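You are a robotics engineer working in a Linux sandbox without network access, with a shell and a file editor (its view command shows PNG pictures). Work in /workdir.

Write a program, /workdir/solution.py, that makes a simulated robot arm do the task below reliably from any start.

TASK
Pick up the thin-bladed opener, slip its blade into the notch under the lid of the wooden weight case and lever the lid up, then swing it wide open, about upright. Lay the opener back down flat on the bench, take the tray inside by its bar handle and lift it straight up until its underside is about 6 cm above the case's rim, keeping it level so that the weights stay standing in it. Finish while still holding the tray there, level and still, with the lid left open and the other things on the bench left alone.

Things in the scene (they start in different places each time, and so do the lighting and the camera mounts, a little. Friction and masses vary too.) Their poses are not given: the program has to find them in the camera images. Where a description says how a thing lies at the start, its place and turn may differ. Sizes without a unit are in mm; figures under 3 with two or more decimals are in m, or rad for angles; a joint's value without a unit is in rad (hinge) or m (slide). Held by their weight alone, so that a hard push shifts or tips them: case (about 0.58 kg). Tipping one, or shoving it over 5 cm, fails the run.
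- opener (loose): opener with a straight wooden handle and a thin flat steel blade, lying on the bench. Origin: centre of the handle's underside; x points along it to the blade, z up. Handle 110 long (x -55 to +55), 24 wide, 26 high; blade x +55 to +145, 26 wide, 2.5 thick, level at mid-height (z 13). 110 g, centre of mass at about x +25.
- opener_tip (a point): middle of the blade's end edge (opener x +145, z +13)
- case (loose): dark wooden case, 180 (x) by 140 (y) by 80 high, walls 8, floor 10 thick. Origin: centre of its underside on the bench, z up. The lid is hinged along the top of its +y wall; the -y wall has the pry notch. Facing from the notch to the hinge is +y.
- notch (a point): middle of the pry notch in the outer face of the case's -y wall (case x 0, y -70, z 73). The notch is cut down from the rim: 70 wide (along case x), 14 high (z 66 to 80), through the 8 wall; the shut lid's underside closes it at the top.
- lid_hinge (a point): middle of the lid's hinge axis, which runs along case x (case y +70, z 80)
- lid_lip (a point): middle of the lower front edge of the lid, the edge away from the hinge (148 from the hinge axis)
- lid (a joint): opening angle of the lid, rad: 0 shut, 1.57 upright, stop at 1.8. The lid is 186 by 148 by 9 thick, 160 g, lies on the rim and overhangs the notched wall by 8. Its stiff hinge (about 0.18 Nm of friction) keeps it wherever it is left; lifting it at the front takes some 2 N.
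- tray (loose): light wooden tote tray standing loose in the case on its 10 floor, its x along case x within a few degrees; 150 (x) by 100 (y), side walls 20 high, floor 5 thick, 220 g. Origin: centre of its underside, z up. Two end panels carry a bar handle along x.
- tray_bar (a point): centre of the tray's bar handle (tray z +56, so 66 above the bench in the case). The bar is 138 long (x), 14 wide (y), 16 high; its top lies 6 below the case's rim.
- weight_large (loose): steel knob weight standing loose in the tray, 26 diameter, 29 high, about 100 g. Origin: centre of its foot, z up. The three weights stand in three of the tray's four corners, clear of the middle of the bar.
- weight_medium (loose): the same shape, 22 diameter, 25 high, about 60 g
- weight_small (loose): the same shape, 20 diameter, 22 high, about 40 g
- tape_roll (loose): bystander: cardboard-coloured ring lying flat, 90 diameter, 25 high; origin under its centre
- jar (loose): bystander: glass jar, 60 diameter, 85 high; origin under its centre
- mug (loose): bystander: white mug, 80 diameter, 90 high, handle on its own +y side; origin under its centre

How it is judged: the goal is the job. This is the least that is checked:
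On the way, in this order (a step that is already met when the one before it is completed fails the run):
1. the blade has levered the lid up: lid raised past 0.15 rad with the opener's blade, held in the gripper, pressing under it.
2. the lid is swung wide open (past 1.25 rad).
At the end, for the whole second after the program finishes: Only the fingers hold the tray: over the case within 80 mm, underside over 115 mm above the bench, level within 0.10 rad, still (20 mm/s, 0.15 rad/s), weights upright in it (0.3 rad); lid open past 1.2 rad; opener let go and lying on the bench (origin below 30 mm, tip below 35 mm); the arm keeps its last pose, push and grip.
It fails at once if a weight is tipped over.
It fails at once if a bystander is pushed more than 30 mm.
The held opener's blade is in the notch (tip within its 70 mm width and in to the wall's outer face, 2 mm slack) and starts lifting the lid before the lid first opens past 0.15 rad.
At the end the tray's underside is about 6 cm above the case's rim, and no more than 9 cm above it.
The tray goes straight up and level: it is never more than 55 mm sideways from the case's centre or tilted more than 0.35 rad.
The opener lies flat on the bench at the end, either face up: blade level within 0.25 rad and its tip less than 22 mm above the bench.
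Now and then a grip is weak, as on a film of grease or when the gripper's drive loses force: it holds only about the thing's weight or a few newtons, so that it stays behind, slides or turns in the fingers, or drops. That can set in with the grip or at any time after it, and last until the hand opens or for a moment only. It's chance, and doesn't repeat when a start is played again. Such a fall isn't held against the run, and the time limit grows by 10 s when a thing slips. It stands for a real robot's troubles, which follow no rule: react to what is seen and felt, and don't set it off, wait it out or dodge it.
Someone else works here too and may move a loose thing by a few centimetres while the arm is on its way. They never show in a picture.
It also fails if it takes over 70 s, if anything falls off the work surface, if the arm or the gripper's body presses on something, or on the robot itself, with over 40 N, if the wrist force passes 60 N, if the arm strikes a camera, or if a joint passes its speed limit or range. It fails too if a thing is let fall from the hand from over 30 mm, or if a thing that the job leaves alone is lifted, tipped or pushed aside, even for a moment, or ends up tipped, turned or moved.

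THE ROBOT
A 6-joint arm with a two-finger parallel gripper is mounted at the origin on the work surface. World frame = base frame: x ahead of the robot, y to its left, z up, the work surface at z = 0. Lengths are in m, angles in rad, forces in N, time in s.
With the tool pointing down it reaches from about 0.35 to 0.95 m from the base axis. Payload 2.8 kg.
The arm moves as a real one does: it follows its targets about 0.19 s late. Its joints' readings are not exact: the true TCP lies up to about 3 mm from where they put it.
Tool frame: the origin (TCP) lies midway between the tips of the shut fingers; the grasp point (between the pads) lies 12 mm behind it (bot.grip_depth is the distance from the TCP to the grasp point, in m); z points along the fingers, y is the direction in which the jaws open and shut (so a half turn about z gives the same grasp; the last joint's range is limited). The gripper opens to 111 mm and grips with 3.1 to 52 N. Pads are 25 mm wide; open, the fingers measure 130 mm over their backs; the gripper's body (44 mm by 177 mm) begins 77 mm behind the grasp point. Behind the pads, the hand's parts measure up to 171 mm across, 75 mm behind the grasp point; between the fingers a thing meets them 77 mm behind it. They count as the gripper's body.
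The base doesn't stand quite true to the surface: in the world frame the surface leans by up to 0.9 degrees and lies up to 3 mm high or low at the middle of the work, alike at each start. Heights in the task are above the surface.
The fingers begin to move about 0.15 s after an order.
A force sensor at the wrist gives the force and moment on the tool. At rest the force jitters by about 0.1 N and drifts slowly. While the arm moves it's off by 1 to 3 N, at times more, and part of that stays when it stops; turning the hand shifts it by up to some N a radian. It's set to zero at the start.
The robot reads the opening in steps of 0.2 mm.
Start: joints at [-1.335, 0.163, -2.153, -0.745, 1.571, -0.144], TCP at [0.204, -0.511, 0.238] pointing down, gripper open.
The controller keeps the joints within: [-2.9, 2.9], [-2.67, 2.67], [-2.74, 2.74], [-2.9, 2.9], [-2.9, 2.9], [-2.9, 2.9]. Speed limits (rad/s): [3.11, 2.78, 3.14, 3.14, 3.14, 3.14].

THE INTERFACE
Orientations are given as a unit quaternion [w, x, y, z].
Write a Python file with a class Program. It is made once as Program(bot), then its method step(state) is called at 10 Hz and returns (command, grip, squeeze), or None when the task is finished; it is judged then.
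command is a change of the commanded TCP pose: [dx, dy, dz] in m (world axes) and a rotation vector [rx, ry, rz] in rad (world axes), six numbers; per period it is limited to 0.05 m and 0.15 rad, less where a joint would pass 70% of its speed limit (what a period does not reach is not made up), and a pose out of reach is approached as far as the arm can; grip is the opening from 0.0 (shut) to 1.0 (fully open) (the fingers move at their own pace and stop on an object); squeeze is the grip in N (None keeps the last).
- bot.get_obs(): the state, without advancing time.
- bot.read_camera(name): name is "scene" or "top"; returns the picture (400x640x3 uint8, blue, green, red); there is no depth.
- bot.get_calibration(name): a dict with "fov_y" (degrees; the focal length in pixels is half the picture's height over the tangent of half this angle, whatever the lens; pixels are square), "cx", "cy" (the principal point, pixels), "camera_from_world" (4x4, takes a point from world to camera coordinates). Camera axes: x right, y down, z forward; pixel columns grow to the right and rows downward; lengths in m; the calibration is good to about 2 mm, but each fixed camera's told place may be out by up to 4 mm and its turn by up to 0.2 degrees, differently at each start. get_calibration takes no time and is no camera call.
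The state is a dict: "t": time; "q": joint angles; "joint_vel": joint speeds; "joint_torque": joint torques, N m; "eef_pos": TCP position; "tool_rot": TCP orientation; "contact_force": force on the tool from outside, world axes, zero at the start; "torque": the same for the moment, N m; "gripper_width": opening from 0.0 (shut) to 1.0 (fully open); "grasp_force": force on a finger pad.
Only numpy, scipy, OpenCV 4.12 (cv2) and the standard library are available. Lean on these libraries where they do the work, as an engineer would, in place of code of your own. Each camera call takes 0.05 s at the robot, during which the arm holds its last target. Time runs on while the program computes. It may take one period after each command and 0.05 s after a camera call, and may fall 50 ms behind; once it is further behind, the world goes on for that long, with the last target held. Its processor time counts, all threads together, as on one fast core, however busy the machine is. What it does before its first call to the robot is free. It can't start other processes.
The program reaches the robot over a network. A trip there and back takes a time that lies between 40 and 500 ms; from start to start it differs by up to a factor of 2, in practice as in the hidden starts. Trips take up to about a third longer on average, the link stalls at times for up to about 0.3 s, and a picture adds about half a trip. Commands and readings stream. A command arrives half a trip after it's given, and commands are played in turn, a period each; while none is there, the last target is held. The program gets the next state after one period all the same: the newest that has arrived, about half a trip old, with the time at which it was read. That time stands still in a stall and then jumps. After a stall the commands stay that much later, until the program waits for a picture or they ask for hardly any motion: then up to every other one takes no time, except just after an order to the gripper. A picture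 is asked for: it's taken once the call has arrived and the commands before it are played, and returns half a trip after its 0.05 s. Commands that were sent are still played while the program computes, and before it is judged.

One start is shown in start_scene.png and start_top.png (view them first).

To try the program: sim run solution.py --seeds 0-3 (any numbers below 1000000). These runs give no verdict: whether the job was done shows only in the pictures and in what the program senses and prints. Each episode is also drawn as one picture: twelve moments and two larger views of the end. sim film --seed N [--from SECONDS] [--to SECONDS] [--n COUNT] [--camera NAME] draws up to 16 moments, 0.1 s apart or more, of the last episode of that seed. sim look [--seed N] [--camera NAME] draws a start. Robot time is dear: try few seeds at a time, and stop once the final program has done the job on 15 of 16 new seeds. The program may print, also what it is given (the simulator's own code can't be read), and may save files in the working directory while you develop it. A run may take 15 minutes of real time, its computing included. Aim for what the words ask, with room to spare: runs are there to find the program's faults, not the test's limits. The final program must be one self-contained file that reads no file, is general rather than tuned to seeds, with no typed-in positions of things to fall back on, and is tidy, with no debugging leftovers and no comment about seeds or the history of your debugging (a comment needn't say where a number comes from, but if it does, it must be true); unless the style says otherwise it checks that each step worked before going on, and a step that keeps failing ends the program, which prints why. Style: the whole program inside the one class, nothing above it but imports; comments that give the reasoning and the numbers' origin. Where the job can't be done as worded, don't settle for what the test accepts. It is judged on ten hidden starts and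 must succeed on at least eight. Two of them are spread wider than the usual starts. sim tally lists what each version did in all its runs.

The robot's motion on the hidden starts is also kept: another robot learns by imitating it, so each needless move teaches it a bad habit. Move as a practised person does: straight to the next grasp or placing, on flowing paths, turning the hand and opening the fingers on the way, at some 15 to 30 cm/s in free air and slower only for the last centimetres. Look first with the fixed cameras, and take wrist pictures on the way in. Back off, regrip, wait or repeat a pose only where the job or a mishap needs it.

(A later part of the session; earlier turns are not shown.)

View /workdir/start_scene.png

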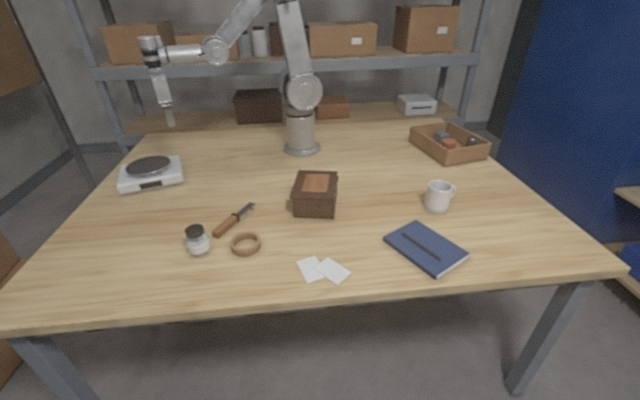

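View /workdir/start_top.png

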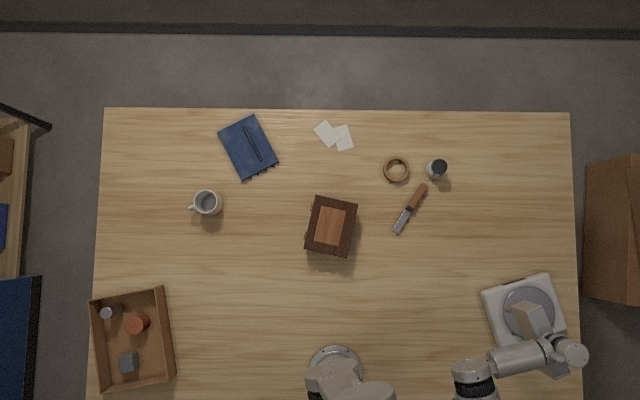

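```bash
cd /workdir; cp solution.py dev/v0.py; cat > solution.py <<'E'
import itertools
from types import SimpleNamespace

import cv2
import numpy as np
from scipy.optimize import least_squares
from scipy.spatial.transform import Rotation


class Program:
    """Levers the weight case open with the opener, lays the opener down and lifts the tray.

    The job is a generator that yields one hand pose per period. A pose is (x, y, z, yaw, pitch,
    roll) in the bench frame, whose z = 0 is the bench top; the case's pose has the lid angle as a
    seventh number. The hand frame is the tool frame turned over: origin at the TCP, z up the
    hand, y along the jaws. Things are found by fitting box models, with the sizes given in the
    task, to their outlines in the two fixed cameras.
    """

    DT = 0.1
    JAW = 0.111
    # Bench height at the base and its slope along x and y. The lean is the same at every start;
    # this plane was measured by touching the bench at five places and fits them within 0.4 mm.
    BENCH = (0.0022, -0.0018, -0.0037)
    UP = np.array([0, 0, 1.0, 0, 0, 0])
    CORNERS = np.array(list(itertools.product((-1, 1), repeat=3)), float)
    RED, GREY, DARK, LIGHT = range(4)  # colour maps: handle, steel, case, tray

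    TIP = np.array([0.145, 0, 0.013])
    # TCP in the opener's frame: just behind the centre of mass (x 25 mm), and high enough for
    # the gripper's body (88 mm above the TCP) to pass over the 90 mm things on the bench.
    HANDLE_GRIP = np.array([0.022, 0, 0.007])
    HINGE = np.array([0, 0.070, 0.080])
    # The tip bears on the lid this far from the hinge, i.e. 20 mm in from the wall's outer face.
    PRY_RADIUS = 0.120
    # The gripper's body reaches 88.5 mm to either side and the hinge is only 70 mm from the bar,
    # so the lid has to lean back a little: to just short of its stop at 1.8 rad.
    LID_GOAL, LID_ENOUGH = 1.76, 1.62
    # TCP heights for the tray: 13 mm down the bar (58 to 74 mm), then 130 mm higher, which
    # takes the underside from the case's floor (10 mm) to 60 mm above the rim (80 mm).
    BAR_GRIP, TRAY_LIFT = 0.061, 0.130
    # Against the bench the arm builds up some 30 N per mm. Things are therefore set down with a
    # soft grip, which lets them slide and turn in the fingers instead.
    FIRM, SOFT = 50.0, 8.0
    FAST, SLOW = 0.28, 0.06

    class Failed(Exception):
        """A step cannot be done; the message says why."""

    def __init__(self, bot):
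        self.bot = bot
        height, slope_x, slope_y = self.BENCH
        self.world_from_bench = self.frame([0, 0, height, 0, -slope_x, slope_y])
        self.shift = {"top": np.zeros(3), "scene": np.zeros(3)}  # corrections to the cameras' places
        self.state = bot.get_obs()
        self.home = self.target = self.hand_pose()
        self.opening, self.squeeze = self.JAW, self.FIRM
        self.case = self.opener = self.tray = None
        self.hold = None  # the hand's frame as seen from the thing that it holds
        self.tall = self.clutter = None  # distance maps of the other things on the bench
        self.script = self.job()

    def step(self, state):
        self.state = state
        try:
            pose = next(self.script)
        except StopIteration:
            return None
        except self.Failed as why:
            print("Stopped:", why)
            return None
        old, new = (self.world_from_bench @ self.frame(p) for p in (self.target, pose))
        self.target = pose
        turn = Rotation.from_matrix(new[:3, :3] @ old[:3, :3].T).as_rotvec()
        return np.r_[new[:3, 3] - old[:3, 3], turn], self.opening / self.JAW, self.squeeze

    # ------------------------------------------------------------------ the job

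    def job(self):
        self.survey(self.see())
        for _ in range(6):
            held = yield from self.pick_opener()
            if held and self.case[6] < self.LID_ENOUGH and not self.on_edge():
                yield from self.open_lid()
            flat = yield from self.put_opener_down()
            if flat and self.case[6] >= self.LID_ENOUGH:
                break
        else:
            raise self.Failed("after six tries the lid is not open with the opener lying flat")
        for _ in range(4):
            if (yield from self.lift_tray()):
                print("Done: the lid is open, the opener lies on the bench and the tray is held up.")
                return
        raise self.Failed("the tray did not stay level in the fingers in four tries")

    def pick_opener(self):
        """Grasp the handle from above. True if it is held firmly."""
        self.opening = 0.070
        grasp = self.handle_grasp()
        astride = np.linalg.norm(grasp[1:3] * 0 + (np.linalg.inv(self.frame(grasp)) @ self.frame(self.target))[1:3, 3]) < 0.01
        if not astride:
            # Look again from just above the handle: it may have been moved in the meantime.
            yield from self.move(*self.hop(grasp + 0.05 * self.UP, grasp[2] + 0.11))
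            if not self.track_opener(self.see()):
                yield from self.search_for_opener()
                return False
            before, grasp = grasp, self.handle_grasp()
            if np.linalg.norm((grasp - before)[:2]) > 0.01:
                yield from self.move((grasp + 0.04 * self.UP, 0.15, 0.01))
            down = (grasp + 0.02 * self.UP, 0.15, 0.005), (grasp, self.SLOW, 0)
            if not (yield from self.move(*down, guard=self.bump_guard())):
                print("The fingers met something on the way to the handle.")
                yield from self.move((grasp + 0.06 * self.UP, 0.15, 0))
                return False
        else:
            yield from self.move((grasp, self.SLOW, 0))
        yield from self.close(self.FIRM)
        # The jaws centre and align the handle, which leaves only its height, tilt and place along them.
        self.hold = np.linalg.inv(self.frame(self.opener)) @ self.frame(self.hand_pose())
        offset = self.pose_of(self.hold)
        self.hold = self.frame([offset[0], 0, offset[2], np.pi * round(offset[3] / np.pi), offset[4], 0])
        return self.gripping(0.024)

    def open_lid(self):
        """Slip the blade under the lid, lever it up and swing it open. Updates the lid angle."""
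        lid = self.case[6]
        # The tip comes in 7 mm under the lid: with the lid shut, that is the middle of the notch.
        inside = self.on_lid(lid) - 0.007 * np.array([np.sin(lid), np.cos(lid)])
        # It stops 42 mm short of the shut lid's lip for a last look, clear even of a moved case.
        outside = np.array([-0.120, inside[1]])
        skew = self.pry_skew(outside)
        carried = self.carry(self.blade_at(outside, 0, skew))
        if not (yield from self.move(*carried, guard=lambda: not self.holding())):
            return
        yield from self.wait(0.1)
        views = self.see()
        self.track_case(views)
        if not self.track_hold(views) or not self.gripping(0.024):
            print("The opener has slipped in the fingers.")
            return

        rest = self.state["torque"]
        skew = self.pry_skew(outside)
        pushed = lambda: np.linalg.norm(self.state["torque"] - rest) > 0.35 or not self.gripping(0.024)
        entered = yield from self.move((self.blade_at([-0.10, inside[1]], 0, skew), 0.15, 0.01),
                                       (self.blade_at(inside, 0, skew), 0.07 if lid < 0.3 else 0.15, 0),
                                       guard=pushed, stop=False)
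        if not entered:
            print("The blade did not slip in freely.")
        else:
            # The tip follows the lid's own arc, so it does not slide and the case is not dragged.
            # The blade tilts up to 0.2 rad at first, as a lever, while the handle stays low.
            arc = [(self.blade_at(self.on_lid(angle), min(0.2, 0.6 * (angle - lid)), skew * max(0, 1 - angle / 1.5)),
                    0.07 if angle < lid + 0.3 else 0.14, 0.005)
                   for angle in np.linspace(lid + 0.03, self.LID_GOAL, 18)]
            if not (yield from self.move(*arc, guard=self.lid_guard(rest, lid))):
                print("The blade lost the lid.")
        yield from self.wait(0.1)
        views = self.see()
        self.track_case(views, lids=np.arange(lid, 1.85, 0.08))
        if self.holding():
            self.track_hold(views)

    def lid_guard(self, rest, start):
        """Trips when the wrist no longer feels the lid on the blade, or feels far too much.

        The lid puts 0.25 to 0.8 Nm on the wrist about the hinge's direction, against 0.02 Nm of
        noise; tilting the loaded hand adds about 0.4 Nm per rad (all from logged runs).
        """
        case, light = self.frame(self.case), []

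        def guard():
            opener = self.frame(self.hand_pose()) @ np.linalg.inv(self.hold)
            tip = self.apply(np.linalg.inv(case) @ opener, self.TIP) - self.HINGE
            load = (rest - self.state["torque"]) @ case[:3, 0] - 0.4 * opener[2, 0]
            light.append(start + 0.05 < np.arctan2(tip[2], -tip[1]) < 1.5 and load < 0.1)
            return light[-2:] == [True, True] or load > 1.6 or not self.gripping(0.024)
        return guard

    def put_opener_down(self):
        """Lay the opener on a free spot, or find it if it is not in the hand. True if it lies flat."""
        if self.holding() and self.target[2] > 0.02:
            yield from self.lay_opener()
        at_bench = self.holding()
        self.opening = 0.050
        if at_bench:
            self.opener = self.pose_of(self.frame(self.target) @ np.linalg.inv(self.hold)) * [1, 1, 0, 1, 0, 0]
            yield from self.wait(0.2)
            views = self.see()  # while the fingers open
            if self.track_opener(views):
                self.track_case(views)
                self.track_tray(views)
                return True
        if self.width() < 0.018 or at_bench:
            print("The opener is not in the fingers.")
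            yield from self.search_for_opener()
            return abs(self.opener[2]) < 0.01 and abs(self.opener[4]) < 0.1
        return False

    def lay_opener(self):
        opener = self.frame(self.target) @ np.linalg.inv(self.hold)
        case = self.frame(self.case)
        tip = self.apply(np.linalg.inv(case) @ opener, self.TIP)
        legs = []
        if tip[1] > -0.095 and abs(tip[0]) < 0.1:
            # Draw the blade out along its own line (never downwards), which cannot catch on anything.
            back = -opener[:3, 0] * [1, 1, opener[2, 0] < 0]
            ahead = max(-back @ case[:3, 1], 0.05)
            length = (tip[1] + 0.095) / ahead
            if self.case[6] > 1.4 or back[2] > 0.7:
                length = min(length, 0.03 + max(0, 0.10 - tip[2]) / max(back[2], 0.05))
            legs.append((self.target + np.r_[back * length, 0, 0, 0], 0.2, 0.03))
        yaw = np.pi * round(self.pose_of(self.hold)[3] / np.pi)
        hold = self.frame([*self.HANDLE_GRIP, yaw, 0, 0])
        place = self.free_spot(hold)
        # If the opener has turned in the fingers, its low end lands first; the hand then goes down
        # on an arc about that end, which turns it flat again.
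        tilt = self.pose_of(self.frame([0, 0, 0, yaw, 0, 0]) @ np.linalg.inv(self.hold))[4]
        arm = 0.123 if tilt > 0 else -0.077  # from the fingers to the tip or to the handle's end
        landing = [self.hand_at(place @ self.frame([arm * (1 - np.cos(a)), 0, arm * np.sin(a) + 0.001, 0, 0, 0]) @ hold)
                   for a in (np.linspace(tilt, 0, 6) if abs(tilt) > 0.15 else [0])]
        above = landing[0] + 0.018 * self.UP
        legs += self.carry(above, start=legs[-1][0] if legs else self.target)
        if (yield from self.move(*legs, guard=lambda: not self.holding(), stop=False)):
            self.squeeze = self.SOFT
            yield from self.move(*[(pose, self.SLOW, 0.005) for pose in landing])
            self.hold = hold

    def search_for_opener(self):
        """Lift the arm out of the cameras' way and look for the opener wherever it has come to rest."""
        aside = self.target.copy()
        aside[:3] = self.home[:3] + 0.25 * (self.target - self.home)[:3] * [1, 1, 0]
        aside[4:] = 0
        yield from self.move(*self.hop(aside, 0.13))
        views = self.see()
        self.track_case(views, lids=np.arange(0, 1.85, 0.08))
        self.find_opener(views)
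        self.track_tray(views)

    def lift_tray(self):
        """Grasp the bar and lift the tray. True if it then hangs level in the fingers."""
        self.opening = 0.050
        grasp = self.bar_grasp()
        if self.target[2] < 0.05 or np.linalg.norm((grasp - self.target)[:2]) > 0.02:
            # Come in from the front, below the lid's top edge, and look again 30 mm short of the bar.
            front = grasp + np.r_[-0.03 * self.frame(self.case)[:3, 1], 0, 0, 0] + 0.05 * self.UP
            yield from self.move(*self.hop(front, front[2] + 0.005))
            before = self.frame(self.case)
            self.track_case(self.see())
            self.tray = self.pose_of(self.frame(self.case) @ np.linalg.inv(before) @ self.frame(self.tray))
            grasp = self.bar_grasp()
        down = (grasp + 0.035 * self.UP, 0.15, 0.02), (grasp, self.SLOW, 0)
        if not (yield from self.move(*down[bool(self.target[2] < 0.07):], guard=self.bump_guard())):
            print("The hand met something on the way to the bar.")
            yield from self.move((grasp + 0.05 * self.UP, 0.15, 0))
            yield from self.search_for_tray()
            return False
        # Close softly, so that the leaning jaws do not jerk the tray; tighten as it comes up.
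        yield from self.close(self.SOFT)
        if not self.gripping(0.014):
            print("The grip on the bar is not sound.")
            yield from self.release()
            return False
        offset = self.pose_of(np.linalg.inv(self.frame(self.tray)) @ self.frame(self.hand_pose()))
        self.hold = self.frame([offset[0], 0, offset[2], 0, 0, 0])
        for self.squeeze in (16.0, 30.0, self.FIRM):
            yield self.target
        # The lid leans away, so after 40 mm there is room for the hand to stand upright.
        level = grasp * [1, 1, 1, 1, 0, 0]
        lifted = yield from self.move((level + 0.04 * self.UP, 0.08, 0.01), (level + self.TRAY_LIFT * self.UP, 0.13, 0),
                                      guard=lambda: self.width() < 0.009)
        if lifted:
            yield from self.wait(0.2)
            views = self.see()
            self.track_case(views)
            if self.case[6] < 1.3:
                raise self.Failed("the lid has not stayed open")
            if self.track_held_tray(views) and self.gripping(0.014):
                return True
        if self.width() < 0.009:
            print("The tray has slipped out of the fingers.")
            yield from self.release()
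            if self.target[2] > grasp[2] + 0.05:
                yield from self.search_for_tray()
        else:
            print("The tray is not held firmly and level; setting it down to grip again.")
            hanging = self.pose_of(self.frame(self.target) @ np.linalg.inv(self.hold))
            centred = level + np.r_[self.case[:2] - hanging[:2], 0, 0, 0, 0]
            yield from self.move((centred + 0.11 * self.UP, 0.1, 0.01), (centred + 0.06 * self.UP, 0.1, 0.01),
                                 (grasp + 0.025 * self.UP, 0.08, 0), stop=False)
            self.squeeze = self.SOFT
            yield from self.move((grasp, 0.04, 0))
            yield from self.release()
        return False

    def search_for_tray(self):
        """Move the hand out in front of the case, from where the top camera can see into it."""
        aside = self.hand_at(self.frame(self.case) @ self.frame([0, -0.22, 0.13, 0, 0, 0]))
        yield from self.move(*self.hop(aside, 0.13))
        views = self.see()
        self.track_case(views)
        self.track_tray(views)

    # ------------------------------------------------------------------ where the hand goes

    def handle_grasp(self):
        """Of the two grasps half a turn apart, the one with less turning up to the notch."""
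        def cost(grasp):
            half_turns = round((grasp[3] - self.opener[3]) / np.pi)
            pry = self.hand_at(self.frame([*self.case[:3], self.case[3] + np.pi * (0.5 + half_turns), 0, 0]))
            past_limit = abs(grasp[3] - self.wrist_centre(grasp)) > 2.7
            return abs(grasp[3] - self.target[3]) + abs(pry[3] - grasp[3]) + 10 * past_limit
        pad = self.apply(self.frame(self.opener), self.HANDLE_GRIP)
        pad[2] = max(pad[2], self.HANDLE_GRIP[2] + 0.012 * abs(self.opener[4]))
        opener = self.frame([*pad, self.opener[3], np.clip(self.opener[4], -0.5, 0.5), 0])
        return min((self.hand_at(opener @ self.frame([0, 0, 0, yaw, 0, 0])) for yaw in (0, np.pi)), key=cost)

    def on_lid(self, angle):
        """Case y and z of the tip when the blade's upper face (1.25 mm above it) bears on the lid."""
        return self.HINGE[1:] + self.PRY_RADIUS * np.array([-np.cos(angle), np.sin(angle)]) - [0, 0.00125]

    def blade_at(self, tip, lift, skew):
        """Hand pose that puts the tip at case (0, y, z), the blade tilted up by lift and turned by skew."""
        blade = self.frame(self.case) @ self.frame([0, *tip, np.pi / 2 + skew, -lift, 0])
        return self.hand_at(blade @ self.frame([*-self.TIP, 0, 0, 0]) @ self.hold)

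    def pry_skew(self, tip):
        """Come in square to the wall unless a tall thing stands where the handle would be."""
        skews = np.array([0, 0.1, -0.1, 0.2, -0.2, 0.3, -0.3, 0.4, -0.4])
        frames = self.frame([self.blade_at(tip, 0, skew) for skew in skews]) @ np.linalg.inv(self.hold)
        return skews[np.argmax(np.minimum(self.room(self.tall, frames), 0.035))]

    def free_spot(self, hold):
        """The opener's frame at a clear place in front of the case, with little detour."""
        poses = self.grid(np.arange(-0.24, 0.25, 0.03), np.arange(-0.39, -0.17, 0.03), [0],
                          np.pi / 2 + np.arange(-0.4, 1.7, 0.4), [0], [0])
        frames = self.frame(self.case) @ self.frame(poses)
        hands = (frames @ hold)[:, :2, 3]
        # 55 mm from the opener's axis leaves room for the open fingers and for a thing moved a little.
        room = np.minimum(self.room(self.clutter, frames), self.room_to_case(frames) - 0.005)
        reach = np.linalg.norm(hands, axis=1)
        cost = (np.linalg.norm(hands - self.case[:2], axis=1) + 0.03 * np.abs(poses[:, 3] - np.pi / 2)
                + 10 * np.maximum(0, 0.055 - room) + (reach < 0.40) + (reach > 0.80))
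        return frames[np.argmin(cost)]

    def bar_grasp(self):
        """Hand pose on the bar, leaning just enough to keep the gripper's body 5 mm off the lid."""
        case = self.frame(self.case)
        tray = self.pose_of(np.linalg.inv(case) @ self.frame(self.tray))
        # The tray has 12 mm of play: closing the jaws may draw it to 4 mm in front of the middle.
        y = np.clip(tray[1], -0.007, -0.004)
        # The body's edge is 88.5 mm to the side of the TCP and 88.5 mm above it.
        lid_y = self.HINGE[1] + (self.BAR_GRIP + 0.0885 - self.HINGE[2]) * np.tan(self.case[6] - np.pi / 2)
        lean = np.clip((y + 0.0885 + 0.005 - lid_y) / 0.1, 0, 0.12)
        return self.hand_at(case @ self.frame([tray[0], y, self.BAR_GRIP, 0, 0, lean]))

    def hop(self, goal, height, start=None):
        """Legs of a rounded path to the goal that keeps the TCP at least at the given height between."""
        start = self.target if start is None else start
        legs = []
        if np.linalg.norm((goal - start)[:2]) > 0.03 or abs(goal[3] - start[3]) > 0.3:
            for end in (start, goal):
                if end[2] < height - 0.01:
                    legs.append((end + (height - end[2]) * self.UP, self.FAST, 0.6 * (height - end[2])))
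        return legs + [(goal, 0.2 if legs and goal[2] < height - 0.01 else self.FAST, 0)]

    def carry(self, goal, start=None):
        """Legs that take the held opener to the goal: low if the way is clear, else over everything."""
        start = self.target if start is None else start
        frames = self.frame(np.linspace(start, goal, 15)) @ np.linalg.inv(self.hold)
        ends = self.apply(frames[-1], [[-0.055, 0, 0], self.TIP])
        hanging = goal[2] - ends[:, 2].min()
        clear = self.room(self.tall, frames).min() > 0.035 and self.room_to_case(frames).min() > 0.035
        return self.hop(goal, hanging + (0.045 if clear else 0.105), start)

    def room(self, distances, frames):
        """Least distance from the opener's axis to a thing in a distance map, for each frame."""
        axis = self.apply(frames, self.grid(np.linspace(-0.055, 0.145, 9), [0], [0]))
        return self.sample(distances, (axis[..., 1::-1] + [0.8, 0]) / 0.005).min(axis=1)

    def room_to_case(self, frames):
        axis = self.apply(np.linalg.inv(self.frame(self.case)) @ frames, self.grid(np.linspace(-0.055, 0.145, 9), [0], [0]))
        return np.linalg.norm(np.maximum(np.abs(axis[..., :2]) - [0.093, 0.078], 0), axis=2).min(axis=1)

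    # ------------------------------------------------------------------ moving and feeling

    def move(self, *legs, guard=None, stop=True):
        """Follow legs of (pose, speed, corner radius) in one flowing move. False if the guard trips.

        With stop=False the move ends at the slow speed, for the next one to carry on from.
        """
        scale = np.array([1, 1, 1, 0.22, 0.22, 0.22])  # m per rad: keeps turns under 0.15 rad a period
        accel = 0.7
        length = lambda change: np.linalg.norm(change * scale, axis=-1) + 1e-9
        points, speeds = [self.target[None]], [[self.pace]]
        u = np.linspace(0, 1, 21)[1:, None]
        for (corner, speed, radius), following in itertools.zip_longest(legs, legs[1:]):
            start = points[-1][-1]
            enter = corner + (start - corner) * min(radius / length(start - corner), 1) * (following is not None)
            points.append(start + u * (enter - start))
            speeds.append(np.full(len(u), speed))
            if following:
                leave = corner + (following[0] - corner) * min(radius / length(following[0] - corner), 0.5)
                points.append((1 - u) ** 2 * enter + 2 * u * (1 - u) * corner + u ** 2 * leave)
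                speeds.append(np.linspace(speed, following[1], len(u)))
        points, speeds = np.vstack(points), np.concatenate(speeds)
        distinct = np.r_[True, length(np.diff(points, axis=0)) > 1e-7]
        points, speeds = points[distinct], speeds[distinct]
        if len(points) < 3:
            return True
        steps = length(np.diff(points, axis=0))
        heading = np.diff(points, axis=0) / steps[:, None]
        curvature = length(np.diff(heading, axis=0)) * 2 / (steps[1:] + steps[:-1])
        speeds[1:-1] = np.minimum(speeds[1:-1], np.sqrt(1.5 * accel / curvature))
        self.pace = speeds[-1] = 0 if stop else self.SLOW
        along = np.r_[0, np.cumsum(steps)]
        speeds = np.sqrt((speeds ** 2 + 2 * accel * np.abs(along[:, None] - along)).min(axis=1))
        times = np.r_[0, np.cumsum(2 * steps / (speeds[1:] + speeds[:-1]))]
        for now in np.linspace(0, times[-1], int(np.ceil(times[-1] / self.DT)) + 1)[1:]:
            yield np.array([np.interp(now, times, column) for column in points.T])
            if guard and guard():
                # The target is some 0.3 s ahead of what was felt: take it back to that place.
                self.pace, back = 0, self.hand_pose() - self.target
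                count = int(length(back) / 0.03) + 1
                for _ in range(count):
                    yield self.target + back / count
                return False
        return True

    pace = 0

    def wait(self, seconds):
        for _ in range(round(seconds / self.DT)):
            yield self.target

    def close(self, squeeze):
        self.opening, self.squeeze = 0.0, squeeze
        for count in range(14):
            yield self.target
            if count > 3 and (self.state["grasp_force"] > 0.7 * squeeze or self.width() < 0.005):
                return

    def release(self):
        self.opening = 0.050
        for _ in range(10):
            yield self.target
            if self.width() > 0.032:
                return

    def bump_guard(self):
        """Trips on 8 N, well clear of the 1 to 3 N by which the sensor is off in motion."""
        rest = self.state["contact_force"]
        return lambda: np.linalg.norm(self.state["contact_force"] - rest) > 8

    def width(self):
        return self.state["gripper_width"] * self.JAW

    def holding(self):
        return self.opening == 0 and self.width() > 0.018

    def on_edge(self):
        """The handle is 24 mm wide and 26 mm high, so the jaws tell whether it lies on its side."""
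        return self.holding() and 0.025 < self.width() < 0.028

    def gripping(self, thickness):
        return abs(self.width() - thickness) < 0.004 and self.state["grasp_force"] > 0.5 * self.squeeze

    def hand_pose(self):
        tool = np.eye(4)
        tool[:3, :3] = Rotation.from_quat(self.state["tool_rot"], scalar_first=True).as_matrix() * [1, -1, -1]
        tool[:3, 3] = self.state["eef_pos"]
        return self.hand_at(np.linalg.solve(self.world_from_bench, tool))

    @staticmethod
    def wrist_centre(pose):
        """Hand yaw with the last joint at zero; the start's joint 1 is 0.14 rad right of the TCP."""
        return np.arctan2(pose[1], pose[0]) - 0.14

    def hand_at(self, frame):
        """A hand frame as a pose whose yaw is counted so that no move crosses the last joint's limit."""
        pose = self.pose_of(frame)
        pose[3] -= 2 * np.pi * round((pose[3] - self.wrist_centre(pose)) / (2 * np.pi))
        return pose

    # ------------------------------------------------------------------ finding things

    def survey(self, views):
        """Find the case and the opener, and map what else stands on the bench."""
        self.find_case(views)
        self.find_opener(views)
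        top = views[0]
        cells = self.grid(np.arange(220) * 0.005, np.arange(320) * 0.005 - 0.8, [0.03])
        pixels = self.project(top, cells).reshape(220, 320, 2)
        known = self.cover(top, self.case_boxes(self.case) + self.opener_boxes(self.opener)) | top.hidden
        other = self.sample(cv2.dilate(known, np.ones((11, 11), np.uint8)), pixels) == 0
        # The jar and the mug are grey; the ring has the bench's colour and shows by its edges only.
        grey = self.sample(top.maps[self.GREY], pixels) > 0.5
        edged = self.sample(cv2.morphologyEx(top.maps[self.DARK], cv2.MORPH_GRADIENT, np.ones((3, 3))), pixels) > 0.3
        self.tall, self.clutter = (0.005 * cv2.distanceTransform(np.uint8(~(thing & other)), cv2.DIST_L2, 5)
                                   for thing in (grey, grey | edged))

    def find_case(self, views):
        top = views[0]
        red = cv2.morphologyEx(np.uint8(top.maps[self.RED] > 0.3), cv2.MORPH_CLOSE, np.ones((3, 3), np.uint8))
        red = cv2.morphologyEx(red, cv2.MORPH_OPEN, np.ones((11, 11), np.uint8))
        blobs = [cv2.minAreaRect(np.float32(self.unproject(top, contour[:, 0], 0.089)[:, :2]))
                 for contour in cv2.findContours(red, cv2.RETR_EXTERNAL, cv2.CHAIN_APPROX_NONE)[0]]
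        misfit = lambda blob: abs(max(blob[1]) - 0.186) + abs(min(blob[1]) - 0.148)
        if not blobs or misfit(min(blobs, key=misfit)) > 0.1:
            raise self.Failed("no lid-sized red-brown thing is in the top picture")
        centre, size, degrees = min(blobs, key=misfit)
        # The outline leaves half a turn open; the notch is taken to face the robot's right, not its left.
        yaw = (np.radians(degrees + 90 * (size[0] < size[1])) + np.pi / 2) % np.pi - np.pi / 2
        self.case = np.array([*centre, 0, yaw, 0, 0, 0])
        self.track_case(views[:1])
        # Each camera's told pose is some mm out. Shift both to agree on the case, trusting the
        # scene camera less along x, which it sees foreshortened.
        seen = [self.case, self.fit(views[1:], self.case_boxes, self.case, [0.01, 0.01, 0, 0, 0, 0, 0])[0]]
        self.case = seen[0] + (seen[1] - seen[0]) * [0.3, 0.55, 0, 0, 0, 0, 0]
        for view, pose in zip(views, seen):
            self.shift[view.name] = (pose - self.case)[:3]
            self.aim(view)

    def track_case(self, views, lids=()):
        """Update the case's pose, allowing for a shift of some cm, and try the given lid angles."""
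        if len(lids):
            def contrast(lid):
                boxes = self.case_boxes(np.r_[self.case[:6], lid])
                return sum(edge.weight.sum() for view in views for edge in self.edges(view, boxes, (), 2))
            self.case[6] = max(lids, key=contrast)
        shifts = np.arange(-0.06, 0.061, 0.0075)
        poses = self.case[:6] + self.grid(shifts, shifts, [0], np.arange(-0.3, 0.31, 0.1), [0], [0])
        frames = self.frame(poses)
        score = sum(self.match(view, frames, self.outline_probes(view)) for view in views)
        guess = np.r_[poses[score.argmax()], self.case[6]]
        lid_free = len(lids) or self.case[6] > 0
        self.case, quality = self.fit(views, self.case_boxes, guess, [0.01, 0.01, 0, 0.1, 0, 0, 0.1 * bool(lid_free)])
        self.case[6] *= self.case[6] > 0.03
        print("case", self.case.round(4), quality)
        if quality < 0.3:
            raise self.Failed("the case cannot be made out in the pictures")

    def find_opener(self, views):
        """Search the whole reach: every narrow red spot may be the handle, every narrow grey one the blade."""
        top, case = views[0], self.case_boxes(self.case)
        poses = []
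        for colour, x in ((self.RED, 0.0), (self.GREY, 0.1)):
            narrow = cv2.morphologyEx(np.clip(top.maps[colour], 0, 1), cv2.MORPH_TOPHAT, np.ones((13, 13), np.uint8))
            narrow = (cv2.blur(narrow, (3, 3)) * (top.hidden == 0))[::3, ::3]
            pixels = np.argwhere(narrow > 0.25)
            spots = self.unproject(top, 3 * pixels[:, ::-1], 0.02)
            within = (spots[:, 0] > 0.25) & (np.abs(spots[:, 1]) < 0.62) & (np.linalg.norm(spots, axis=1) < 0.95)
            spots = spots[within][np.argsort(-narrow[tuple(pixels.T)][within])[:200]]
            for yaw in np.arange(48) * np.pi / 24:
                poses.append(np.c_[spots[:, :2] - x * np.array([np.cos(yaw), np.sin(yaw)]),
                                   np.tile([0, yaw, 0, 0], (len(spots), 1))])
        poses = np.vstack(poses)
        if not len(poses):
            raise self.Failed("the opener is nowhere to be seen")
        pose = poses[self.match(top, self.frame(poses), self.opener_probes()).argmax()]
        # It may have fallen onto something: try heights along the top camera's ray, and tilts.
        middle = self.apply(self.frame(pose), [0.045, 0, 0.013])
        tries = self.grid(np.arange(0, 0.1, 0.006), np.arange(-0.9, 0.91, 0.1), [-0.01, 0, 0.01])
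        tries = tries[tries[:, 0] + 0.008 > 0.1 * np.abs(np.sin(tries[:, 1]))]  # both ends above the bench
        ray = (top.eye - middle) / (top.eye - middle)[2]
        frames = np.array([self.frame([*(middle + height * ray), pose[3], pitch, 0]) for height, pitch, _ in tries])
        frames[:, :3, 3] += (frames[:, :3, :3] @ [-0.045, 0, -0.013]) + tries[:, 2:] * frames[:, :3, 0]
        score = sum(self.match(view, frames, self.opener_probes()) for view in views) / 2
        flat = (tries[:, 0] == 0) & (np.abs(tries[:, 1]) < 0.01)
        best = np.argmax(score + 0.12 * flat)
        if score[best] < 0.25:
            raise self.Failed("the opener is nowhere to be seen")
        spread = [0.01, 0.01, 0, 0.1, 0, 0] if flat[best] else [0.01, 0.01, 0.01, 0.1, 0.1, 0]
        self.opener, quality = self.fit(views, self.opener_boxes, self.pose_of(frames[best]), spread, case)
        print("opener", self.opener.round(4), quality, score[best], score.max())

    def track_opener(self, views):
        """Update the resting opener's pose, allowing for a shift of some cm. False if it is not there."""
        shifts = np.arange(-0.06, 0.061, 0.006)
        poses = self.opener + self.grid(shifts, shifts, [0], np.arange(-0.48, 0.49, 0.12), [0], [0])
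        frames = self.frame(poses)
        score = sum(self.match(view, frames, self.opener_probes()) for view in views) / 2
        pose, quality = self.fit(views, self.opener_boxes, poses[score.argmax()], [0.01, 0.01, 0, 0.1, 0, 0],
                                 self.case_boxes(self.case))
        print("track opener", (pose - self.opener).round(4), quality, score.max())
        # The hand hides most of it from above, so the earlier, clearer sighting stands unless it has moved.
        if np.linalg.norm((pose - self.opener)[:2]) > 0.007 or abs(pose[3] - self.opener[3]) > 0.12:
            self.opener = pose
        return score.max() > 0.2

    def track_hold(self, views):
        """Measure how the opener sits in the fingers. True if it has not turned or sunk."""
        pad = self.frame([*self.pose_of(self.hold)[:2], 0.016, 0, 0, 0])
        gripped = self.frame(views[-1].hand) @ np.linalg.inv(self.hold) @ pad
        placed = lambda slip: gripped @ self.frame(slip) @ np.linalg.inv(pad)
        slips = self.grid(np.arange(-0.03, 0.031, 0.006), [0], [-0.008, -0.004, 0, 0.004], [0],
                          np.arange(-1.3, 1.55, 0.05), [0])
        score = sum(self.match(view, placed(slips), self.opener_probes()) for view in views) / 2
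        guess = slips[np.argmax(score - 0.03 * (np.abs(slips[:, 4]) > 0.01) - 4 * np.abs(slips[:, 2]))]
        slip, quality = self.fit(views, lambda p: self.opener_boxes(self.pose_of(placed(p))), guess,
                                 [0.01, 0.004, 0.002, 0, 0.1, 0], self.case_boxes(self.case))
        print("hold", guess.round(3), slip.round(4), quality, score.max())
        # The arm knows the blade's height better than the cameras do (they are good to some 4 mm
        # at the tip), so a small reading corrects only its place along the handle.
        steady = abs(slip[4]) < 0.08 and abs(slip[2] - 0.123 * slip[4]) < 0.009
        slip *= [1, 0, not steady, 0, not steady, 0]
        self.hold = pad @ np.linalg.inv(self.frame(slip)) @ np.linalg.inv(pad) @ self.hold
        return steady and abs(slip[0]) < 0.025

    def track_tray(self, views):
        """Locate the tray in the open case, where it has only some 10 mm of play."""
        if self.case[6] < self.LID_ENOUGH:
            return
        case = self.frame(self.case)
        walls = [self.box(case, x, y, (0, 80)) for x, y in (((-90, -82), (-70, 70)), ((82, 90), (-70, 70)),
                                                            ((-90, 90), (-70, -62)), ((-90, 90), (62, 70)))]
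        self.tray, quality = self.fit(views[:1], self.tray_boxes, self.case[:6] + 0.010 * self.UP,
                                      [0.005, 0.007, 0, 0.05, 0, 0], walls + self.case_boxes(self.case)[1:])
        print("tray", (self.tray - self.case[:6]).round(4), quality)
        if quality < 0.15:
            raise self.Failed("the tray is not to be seen standing in the case")

    def track_held_tray(self, views):
        """Measure how the tray hangs in the fingers. True if it is level and has not sunk."""
        pad = self.frame([self.hold[0, 3], 0, 0.057, 0, 0, 0])
        gripped = self.frame(views[-1].hand) @ np.linalg.inv(self.hold) @ pad
        model = lambda slip: self.tray_boxes(self.pose_of(gripped @ self.frame(slip) @ np.linalg.inv(pad)))
        fits = [self.fit(views, model, [0, 0, 0, 0, pitch, 0], [0.001, 0.004, 0.003, 0, 0.1, 0]) for pitch in (0, -0.22, 0.22)]
        print("held tray", [(f[0].round(3), round(float(f[1]), 2)) for f in fits])
        slip = max(fits, key=lambda f: f[1] - 0.3 * abs(f[0][4]))[0] * [0, 0, 1, 0, 1, 0]
        self.hold = pad @ np.linalg.inv(self.frame(slip)) @ np.linalg.inv(pad) @ self.hold
        return abs(slip[4]) < 0.09

    # ------------------------------------------------------------------ models (sizes in mm)

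    def box(self, frame, x, y, z, colour=None):
        span = np.array([x, y, z]) / 1000
        centred = frame.copy()
        centred[:3, 3] = self.apply(frame, span.mean(axis=1))
        return SimpleNamespace(frame=centred, half=(span[:, 1] - span[:, 0]) / 2, colour=colour)

    def case_boxes(self, pose):
        case = self.frame(pose)
        lid = case @ self.frame([*self.HINGE, 0, 0, -pose[6]])
        return [self.box(case, (-90, 90), (-70, 70), (0, 80), self.DARK),
                self.box(lid, (-93, 93), (-148, 0), (0, 9), self.DARK)]

    def opener_boxes(self, pose):
        opener = self.frame(pose)  # the pictures show a dark ferrule on the handle's last 10 mm
        return [self.box(opener, (-55, 45), (-12, 12), (0, 26), self.RED),
                self.box(opener, (45, 55), (-12, 12), (0, 26), self.GREY),
                self.box(opener, (55, 145), (-13, 13), (11.75, 14.25), self.GREY)]

    def tray_boxes(self, pose):
        return [self.box(self.frame(pose), (-75, 75), (-50, 50), (0, 20), self.LIGHT)]

    def robot_boxes(self, pose):
        """Generous boxes round the fingers, the gripper's body and the forearm, sized from pictures."""
        hand, gap = self.frame(pose), self.width() * 500
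        wrist = self.apply(hand, [0, 0, 0.30])
        arm = self.frame([*wrist, np.arctan2(-wrist[1], -wrist[0]), 0, 0])
        return [self.box(hand, (-18, 18), (gap - 3, gap + 16), (-4, 90)),
                self.box(hand, (-18, 18), (-gap - 16, 3 - gap), (-4, 90)),
                self.box(hand, (-28, 28), (-95, 95), (82, 190)),
                self.box(arm, (-40, 170), (-45, 45), (-110, 60)),
                self.box(arm, (150, 500), (-80, 100), (-50, 60))]

    def opener_probes(self):
        """(points, colour, weight): red along the handle, grey along the blade, neither next to them."""
        on_axis = lambda xs: self.grid(xs, [0], [0.013])
        return [(on_axis(np.linspace(-0.05, 0.04, 6)), self.RED, 0.55),
                (on_axis(np.linspace(0.06, 0.138, 6)), self.GREY, 0.45),
                (np.vstack([self.grid([-0.04, 0, 0.035], [-0.034, 0.034], [0.013]), on_axis([-0.078, 0.07])]), self.RED, -0.4),
                (np.vstack([self.grid([0.08, 0.13], [-0.03, 0.03], [0.013]), on_axis([0.025, 0.16])]), self.GREY, -0.3)]

    def outline_probes(self, view):
        """Probes for the case: dark 2 pixels inside its outline in this view, not dark 2 pixels outside."""
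        boxes = self.case_boxes(self.case)
        edges = self.edges(view, boxes, (), 2)
        points = np.vstack([self.apply(boxes[e.index].frame, e.local) for e in edges])[::3]
        normals = np.vstack([e.normal for e in edges])[::3]
        if not len(points):
            return []
        depth = points @ view.P[2, :3] + view.P[2, 3]
        outward = 2 * depth[:, None] * normals @ np.linalg.inv(view.P[:, :3])[:, :2].T
        back = np.linalg.inv(self.frame(self.case))
        return [(self.apply(back, points - side * outward), self.DARK, side) for side in (1, -1)]

    # ------------------------------------------------------------------ pictures

    def see(self):
        return [self.look("top"), self.look("scene")]

    def look(self, name):
        """Take a picture and turn it into colour maps that are 0 on the bench and near 1 on their thing."""
        image = cv2.GaussianBlur(self.bot.read_camera(name).astype(np.float32), (0, 0), 0.7) + 4
        self.state = self.bot.get_obs()
        view = SimpleNamespace(name=name, calibration=self.bot.get_calibration(name), hand=self.hand_pose())
        self.aim(view)
        view.hidden = self.cover(view, self.robot_boxes(view.hand))
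        # The bench's median colour stands for the lighting.
        bench = self.project(view, self.grid(np.linspace(0.3, 0.8, 20), np.linspace(-0.5, 0.5, 30), [0]))
        b0, g0, r0 = np.median(self.sample(image, bench[None])[0], axis=0)
        b, g, r = cv2.split(image)
        # Colour ratios ignore shadows; the difference in hue also ignores gloss. The divisors are
        # the things' typical contrasts in the pictures.
        hue = (r - g - (g - b) * (r0 - g0) / (g0 - b0)) / g0
        red = np.log(r / g * g0 / r0) / 0.28 + hue / 0.2
        grey = np.log(b / b0 / np.sqrt(r * g / (r0 * g0))) / 0.3
        # Brightness is sharper than colour in these cameras, so it carries the case's and tray's edges.
        dark = 1.6 * (1 - g / g0) + 0.3 * red
        view.maps = [red, grey, dark, 1 - dark]
        return view

    def aim(self, view):
        cal = view.calibration
        focal = 200 / np.tan(np.radians(cal["fov_y"]) / 2)
        camera = cal["camera_from_world"] @ self.world_from_bench @ self.frame([*self.shift[view.name], 0, 0, 0])
        view.P = np.array([[focal, 0, cal["cx"]], [0, focal, cal["cy"]], [0, 0, 1]]) @ camera[:3]
        view.eye = np.linalg.inv(camera)[:3, 3]

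    def cover(self, view, boxes):
        mask = np.zeros((400, 640), np.uint8)
        for box in boxes:
            corners = self.project(view, self.apply(box.frame, self.CORNERS * box.half))
            cv2.fillConvexPoly(mask, cv2.convexHull(np.int32(np.round(corners))), 1)
        return mask

    def match(self, view, frames, probes):
        """Coarse score of many candidate frames; what the robot hides counts as weak evidence."""
        score = np.zeros(len(frames))
        cameras = np.float32(view.P @ frames)
        for points, colour, weight in probes:
            evidence = np.where(view.hidden, np.float32(0.3), np.clip(view.maps[colour], 0, 1))
            seen = (cameras.reshape(-1, 4) @ np.float32(np.c_[points, np.ones(len(points))].T)).reshape(len(frames), 3, -1)
            values = cv2.remap(evidence, seen[:, 0] / seen[:, 2], seen[:, 1] / seen[:, 2], cv2.INTER_LINEAR)
            score += weight * values.mean(axis=1)
        return score

    def edges(self, view, boxes, others, reach):
        """For points on the boxes' visible outline, find within reach (pixels) where their colour ends."""
        found = []
        offsets = np.arange(-reach - 1, reach + 1.01, 0.5)
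        for index, box in enumerate(boxes):
            # An edge is on the outline if just one of its two faces is turned to the camera.
            eye = self.apply(np.linalg.inv(box.frame), view.eye)
            local, along = [], []
            for axis, side_b, side_c in itertools.product(range(3), (-1, 1), (-1, 1)):
                b, c = (axis + 1) % 3, (axis + 2) % 3
                count = int(box.half[axis] / 0.004)
                if count > 1 and (side_b * eye[b] > box.half[b]) != (side_c * eye[c] > box.half[c]):
                    line = np.zeros((count, 3))
                    line[:, axis] = np.linspace(-1, 1, count) * (box.half[axis] - 0.005)
                    line[:, b], line[:, c] = side_b * box.half[b], side_c * box.half[c]
                    local.append(line)
                    along.append(np.tile(np.eye(3)[axis] * 0.001, (count, 1)))
            local, along = np.vstack(local), np.vstack(along)
            points = self.apply(box.frame, local)
            pixels = self.project(view, points)
            tangent = self.project(view, self.apply(box.frame, local + along)) - pixels
            normal = tangent[:, ::-1] * [1, -1] / np.linalg.norm(tangent, axis=1, keepdims=True)
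            normal *= np.sign(np.sum(normal * (pixels - self.project(view, box.frame[:3, 3])), axis=1))[:, None]
            # No edge shows behind another box, or in front of one of the same colour.
            clear = self.sample(view.hidden, pixels[None])[0] == 0
            for other in [*boxes, *others]:
                if other is not box:
                    alike = other.colour == box.colour
                    entry = self.ray_entry(view.eye, points, other, 0.002 * alike)
                    clear &= np.isinf(entry) if alike else entry > 0.995
            profile = self.sample(view.maps[box.colour], pixels[:, None] + offsets[:, None] * normal[:, None])
            drop = profile[:, :-4] - profile[:, 4:]
            peak = np.argmax(drop * (1 - 0.3 * (offsets[2:-2] / reach) ** 2), axis=1)
            share = np.maximum(drop, 0) ** 2 * (np.abs(np.arange(drop.shape[1]) - peak[:, None]) <= 3)
            offset = share @ offsets[2:-2] / (share.sum(axis=1) + 1e-9)
            weight = np.clip(drop[np.arange(len(peak)), peak] / 0.3 - 0.5, 0, 1)
            found.append(SimpleNamespace(view=view, index=index, local=local[clear], normal=normal[clear],
                                         pixels=(pixels + offset[:, None] * normal)[clear], weight=weight[clear]))
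        return found

    def fit(self, views, model, guess, spread, others=()):
        """Refine the guess until the outlines of model(pose) lie on the pictures' edges.

        spread says how far each number is likely to be off (0: fixed). Blur makes things look a
        little fatter or thinner, so each view gets an allowance for that. Returns the pose and the
        share of the outline that found an edge within a pixel.
        """
        guess, spread = np.array(guess, float), np.array(spread, float)
        free = spread > 0

        def pose(x):
            result = guess.copy()
            result[free] += x[:-len(views)] * spread[free]
            return result

        def misses(x):
            boxes = model(pose(x))
            fatter = {view.name: 0.3 * allowance for view, allowance in zip(views, x[-len(views):])}
            return np.concatenate([
                np.sum((self.project(e.view, self.apply(boxes[e.index].frame, e.local)) - e.pixels) * e.normal, axis=1)
                + fatter[e.view.name] for e in edges])

        x = np.zeros(free.sum() + len(views))
        unit = np.eye(len(x))
        for reach in (4, 2.5, 2):
            edges = [edge for view in views for edge in self.edges(view, model(pose(x)), others, reach)]
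            weight = np.concatenate([edge.weight for edge in edges])
            miss = misses(x)
            slope = np.column_stack([(misses(x + 0.01 * d) - miss) / 0.01 for d in unit])
            change = least_squares(lambda d: np.r_[weight * (miss + slope @ d), 0.5 * (x + d)], np.zeros(len(x)),
                                   lambda d: np.vstack([weight[:, None] * slope, 0.5 * unit]),
                                   loss="cauchy", f_scale=reach / 4, max_nfev=10).x
            x = x + change
        return pose(x), np.sum(weight * (np.abs(miss + slope @ change) < 1)) / max(len(weight), 20)

    # ------------------------------------------------------------------ geometry

    @staticmethod
    def frame(pose):
        """4x4 frame of a pose, or a stack of them for an array of poses."""
        pose = np.asarray(pose, float)
        result = np.zeros(pose.shape[:-1] + (4, 4))
        result[..., :3, :3] = Rotation.from_euler("ZYX", pose[..., 3:6]).as_matrix()
        result[..., :3, 3], result[..., 3, 3] = pose[..., :3], 1
        return result

    @staticmethod
    def pose_of(frame):
        return np.r_[frame[:3, 3], Rotation.from_matrix(frame[:3, :3]).as_euler("ZYX")]

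    @staticmethod
    def apply(frame, points):
        origin = frame[:3, 3] if frame.ndim == 2 else frame[:, None, :3, 3]
        return np.asarray(points) @ np.swapaxes(frame[..., :3, :3], -1, -2) + origin

    @staticmethod
    def grid(*axes):
        return np.stack(np.meshgrid(*axes, indexing="ij"), -1).reshape(-1, len(axes))

    @staticmethod
    def project(view, points):
        seen = points @ view.P[:, :3].T + view.P[:, 3]
        return seen[..., :2] / seen[..., 2:]

    @staticmethod
    def unproject(view, pixels, height):
        rays = np.c_[pixels, np.ones(len(pixels))] @ np.linalg.inv(view.P[:, :3]).T
        return view.eye + rays * (height - view.eye[2]) / rays[:, 2:]

    @staticmethod
    def sample(image, pixels):
        return cv2.remap(image, pixels.astype(np.float32), None, cv2.INTER_LINEAR, borderMode=cv2.BORDER_REPLICATE)

    def ray_entry(self, eye, points, box, margin):
        """Share of the way from the eye to each point at which the ray enters the box; inf if it misses."""
        back = np.linalg.inv(box.frame)
        start = self.apply(back, eye)
        rays = self.apply(back, points) - start + 1e-12
        faces = np.stack([(side * (box.half + margin) - start) / rays for side in (-1, 1)])
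        enter, leave = faces.min(axis=0).max(axis=1), faces.max(axis=0).min(axis=1)
        return np.where(enter < leave, enter, np.inf)
E
cd dev; cat > t1.py <<'E'
from off import *
import io,contextlib
o=[]
for s in range(20):
    d=load(s);b=Bot(d);p=Program(b);t=time.process_time();v=p.see();p.survey(v);t=time.process_time()-t
    p.hold=p.frame([*p.HANDLE_GRIP,np.pi,0,0]);sk=p.pry_skew([-.12,.072]);p.target=p.handle_grasp()
    legs=p.carry(p.blade_at([-.12,.072],0,sk));f=p.free_spot(p.hold)
    print(s,'t',round(t,3),'skew',sk,[round(l[0][2],3) for l in legs],p.target[3].round(2))
    im=d['im']['top'][0].copy()
    cells=p.grid(np.arange(220)*.005,np.arange(320)*.005-.8,[.03])
    for m,c in((p.clutter,(0,255,255)),(p.tall,(0,0,255))):
        q=np.int32(p.project(v[0],cells[m.ravel()==0]));q=q[(q>=0).all(1)&(q<[640,400]).all(1)];im[q[:,1],q[:,0]]=c
    for bs,c in((p.case_boxes(p.case)+p.opener_boxes(p.opener),(0,255,0)),(p.opener_boxes(p.pose_of(f)),(255,0,0)),(p.opener_boxes(p.pose_of(p.frame(legs[-1][0])@np.linalg.inv(p.hold))),(255,255,255))):
      for bx in bs: cv2.polylines(im,[cv2.convexHull(np.int32(p.project(v[0],p.apply(bx.frame,p.CORNERS*bx.half))))],1,c)
    o.append(im[95:330,150:520])
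cv2.imwrite('z.png',grid(o,5))
E
python3 t1.py
```

View /workdir/dev/z.png

```text
case [ 0.6383  0.0219  0.     -0.3765  0.      0.      0.    ] 0.8581508
opener [ 0.4702 -0.2953 -0.      2.6696 -0.      0.    ] 0.73248637 0.7756127627799287 0.7756127627799287
0 t 0.15 skew 0.0 [np.float64(0.052), np.float64(0.066)] -0.47
case [0.4543 0.2339 0.     0.3568 0.     0.     0.    ] 0.73471236
opener [ 0.5573 -0.1614 -0.      3.1762  0.      0.    ] 0.7587405 0.7948051649145782 0.8194411299191415
1 t 0.294 skew 0.0 [np.float64(0.052), np.float64(0.066)] 0.03
case [ 0.564   0.0796  0.     -0.1566  0.      0.      0.    ] 0.86785346
opener [ 0.5315 -0.2652 -0.      2.5373 -0.      0.    ] 0.6441569 0.6835525763453916 0.6835525763453916
2 t 0.286 skew 0.0 [np.float64(0.052), np.float64(0.066)] -0.6
case [ 0.5879 -0.0149  0.     -0.0264  0.      0.      0.    ] 0.7604431
opener [ 0.6025 -0.3012 -0.     -3.0819 -0.      0.    ] 0.5617864 0.7084913945291191 0.7384921165648848
3 t 0.208 skew 0.0 [np.float64(0.052), np.float64(0.066)] 0.06
case [0.4953 0.2222 0.     0.0843 0.     0.     0.    ] 0.93451595
opener [ 0.4776 -0.3481 -0.      2.4329 -0.      0.    ] 0.7109974 0.7728644264861941 0.7728644264861941
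4 t 0.184 skew 0.0 [np.float64(0.052), np.float64(0.066)] -0.71
case [0.5295 0.2443 0.     0.0758 0.     0.     0.    ] 0.9502093
opener [ 0.5453 -0.2519 -0.      3.1051  0.      0.    ] 0.6294899 0.7501489060232416 0.7501489060232416
5 t 0.209 skew 0.0 [np.float64(0.052), np.float64(0.066)] -0.04
case [ 0.5177 -0.0267  0.     -0.2387  0.      0.      0.    ] 0.61095107
opener [ 0.5334 -0.2059 -0.     -2.9262  0.      0.    ] 0.49843004 0.6228196140145883 0.6228196140145883
6 t 0.145 skew 0.0 [np.float64(0.052), np.float64(0.066)] 0.22
case [ 0.5476  0.1484  0.     -0.0455  0.      0.      0.    ] 0.8197353
opener [ 0.4797 -0.2012 -0.      2.193  -0.      0.    ] 0.55188435 0.600584935862571 0.600584935862571
7 t 0.147 skew 0.0 [np.float64(0.052), np.float64(0.066)] -0.95
case [0.5175 0.2175 0.     0.216  0.     0.     0.    ] 0.99722475
opener [ 0.5695 -0.3753 -0.      2.2321 -0.      0.    ] 0.5153938 0.6957481933932286 0.6957481933932286
8 t 0.19 skew 0.0 [np.float64(0.052), np.float64(0.066)] -0.91
case [ 0.6289  0.0465  0.     -0.0099  0.      0.      0.    ] 0.99310255
opener [ 0.576  -0.3139 -0.      3.1468  0.      0.    ] 0.70843774 0.8229001115541905 0.8229001115541905
9 t 0.23 skew 0.0 [np.float64(0.112), np.float64(0.112), np.float64(0.066)] 0.01
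case [ 0.4748  0.0168  0.     -0.2402  0.      0.      0.    ] 0.60858035
opener [ 0.5325 -0.3149 -0.      2.7606  0.      0.    ] 0.5350797 0.7273600568423717 0.7273600568423717
10 t 0.237 skew 0.0 [np.float64(0.052), np.float64(0.066)] -0.38
case [ 0.6144  0.1     0.     -0.2771  0.      0.      0.    ] 0.93902457
opener [ 0.4357 -0.4032 -0.      2.3615 -0.      0.    ] 0.71321005 0.8109908229671419 0.8109908229671419
11 t 0.24 skew 0.0 [np.float64(0.052), np.float64(0.066)] -0.78
case [ 0.519   0.1723  0.     -0.0496  0.      0.      0.    ] 0.92309415
opener [ 0.5832 -0.1906 -0.      2.5553 -0.      0.    ] 0.70279056 0.7865486480295658 0.7865486480295658
12 t 0.261 skew 0.0 [np.float64(0.052), np.float64(0.066)] -0.59
case [ 0.5055  0.1531  0.     -0.0611  0.      0.      0.    ] 0.6768103
opener [ 0.5635 -0.1956 -0.      3.1987  0.      0.    ] 0.44074032 0.5839554232079536 0.5875229346565902
13 t 0.209 skew 0.0 [np.float64(0.052), np.float64(0.066)] 0.06
case [0.4497 0.1673 0.     0.4821 0.     0.     0.    ] 0.82480824
opener [ 0.559  -0.1237 -0.     -2.9832 -0.      0.    ] 0.58577436 0.7061145531479269 0.7172381311538629
14 t 0.199 skew 0.0 [np.float64(0.052), np.float64(0.066)] 0.16
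case [0.5236 0.259  0.     0.0083 0.     0.     0.    ] 0.7963724
opener [ 0.4786 -0.3851 -0.      2.8781  0.      0.    ] 0.61583847 0.6447053542360663 0.6447053542360663
15 t 0.217 skew 0.0 [np.float64(0.052), np.float64(0.066)] -0.26
case [0.4147 0.2071 0.     0.1472 0.     0.     0.    ] 0.937743
opener [ 0.5134 -0.2208 -0.      2.6157 -0.      0.    ] 0.68058175 0.6982304425910115 0.6982304425910115
16 t 0.182 skew 0.0 [np.float64(0.052), np.float64(0.066)] -0.53
case [ 0.4743  0.0432  0.     -0.0927  0.      0.      0.    ] 0.49246797
opener [ 0.58   -0.3947 -0.      2.766   0.      0.    ] 0.49140674 0.6283298649523203 0.6384019888791954
17 t 0.222 skew 0.0 [np.float64(0.052), np.float64(0.066)] -0.38
case [ 0.5408  0.112   0.     -0.2353  0.      0.      0.    ] 0.91757053
opener [ 0.5975 -0.1743 -0.     -2.9904 -0.      0.    ] 0.5391935 0.6041855187504552 0.6143695133505389
18 t 0.202 skew 0.0 [np.float64(0.052), np.float64(0.066)] 0.15
case [ 0.5286  0.0766  0.     -0.5377  0.      0.      0.    ] 0.8284822
opener [ 0.5006 -0.2529 -0.      2.9602  0.      0.    ] 0.69347745 0.7141259736381471 0.7388170742196962
19 t 0.252 skew 0.0 [np.float64(0.052), np.float64(0.066)] -0.18
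```

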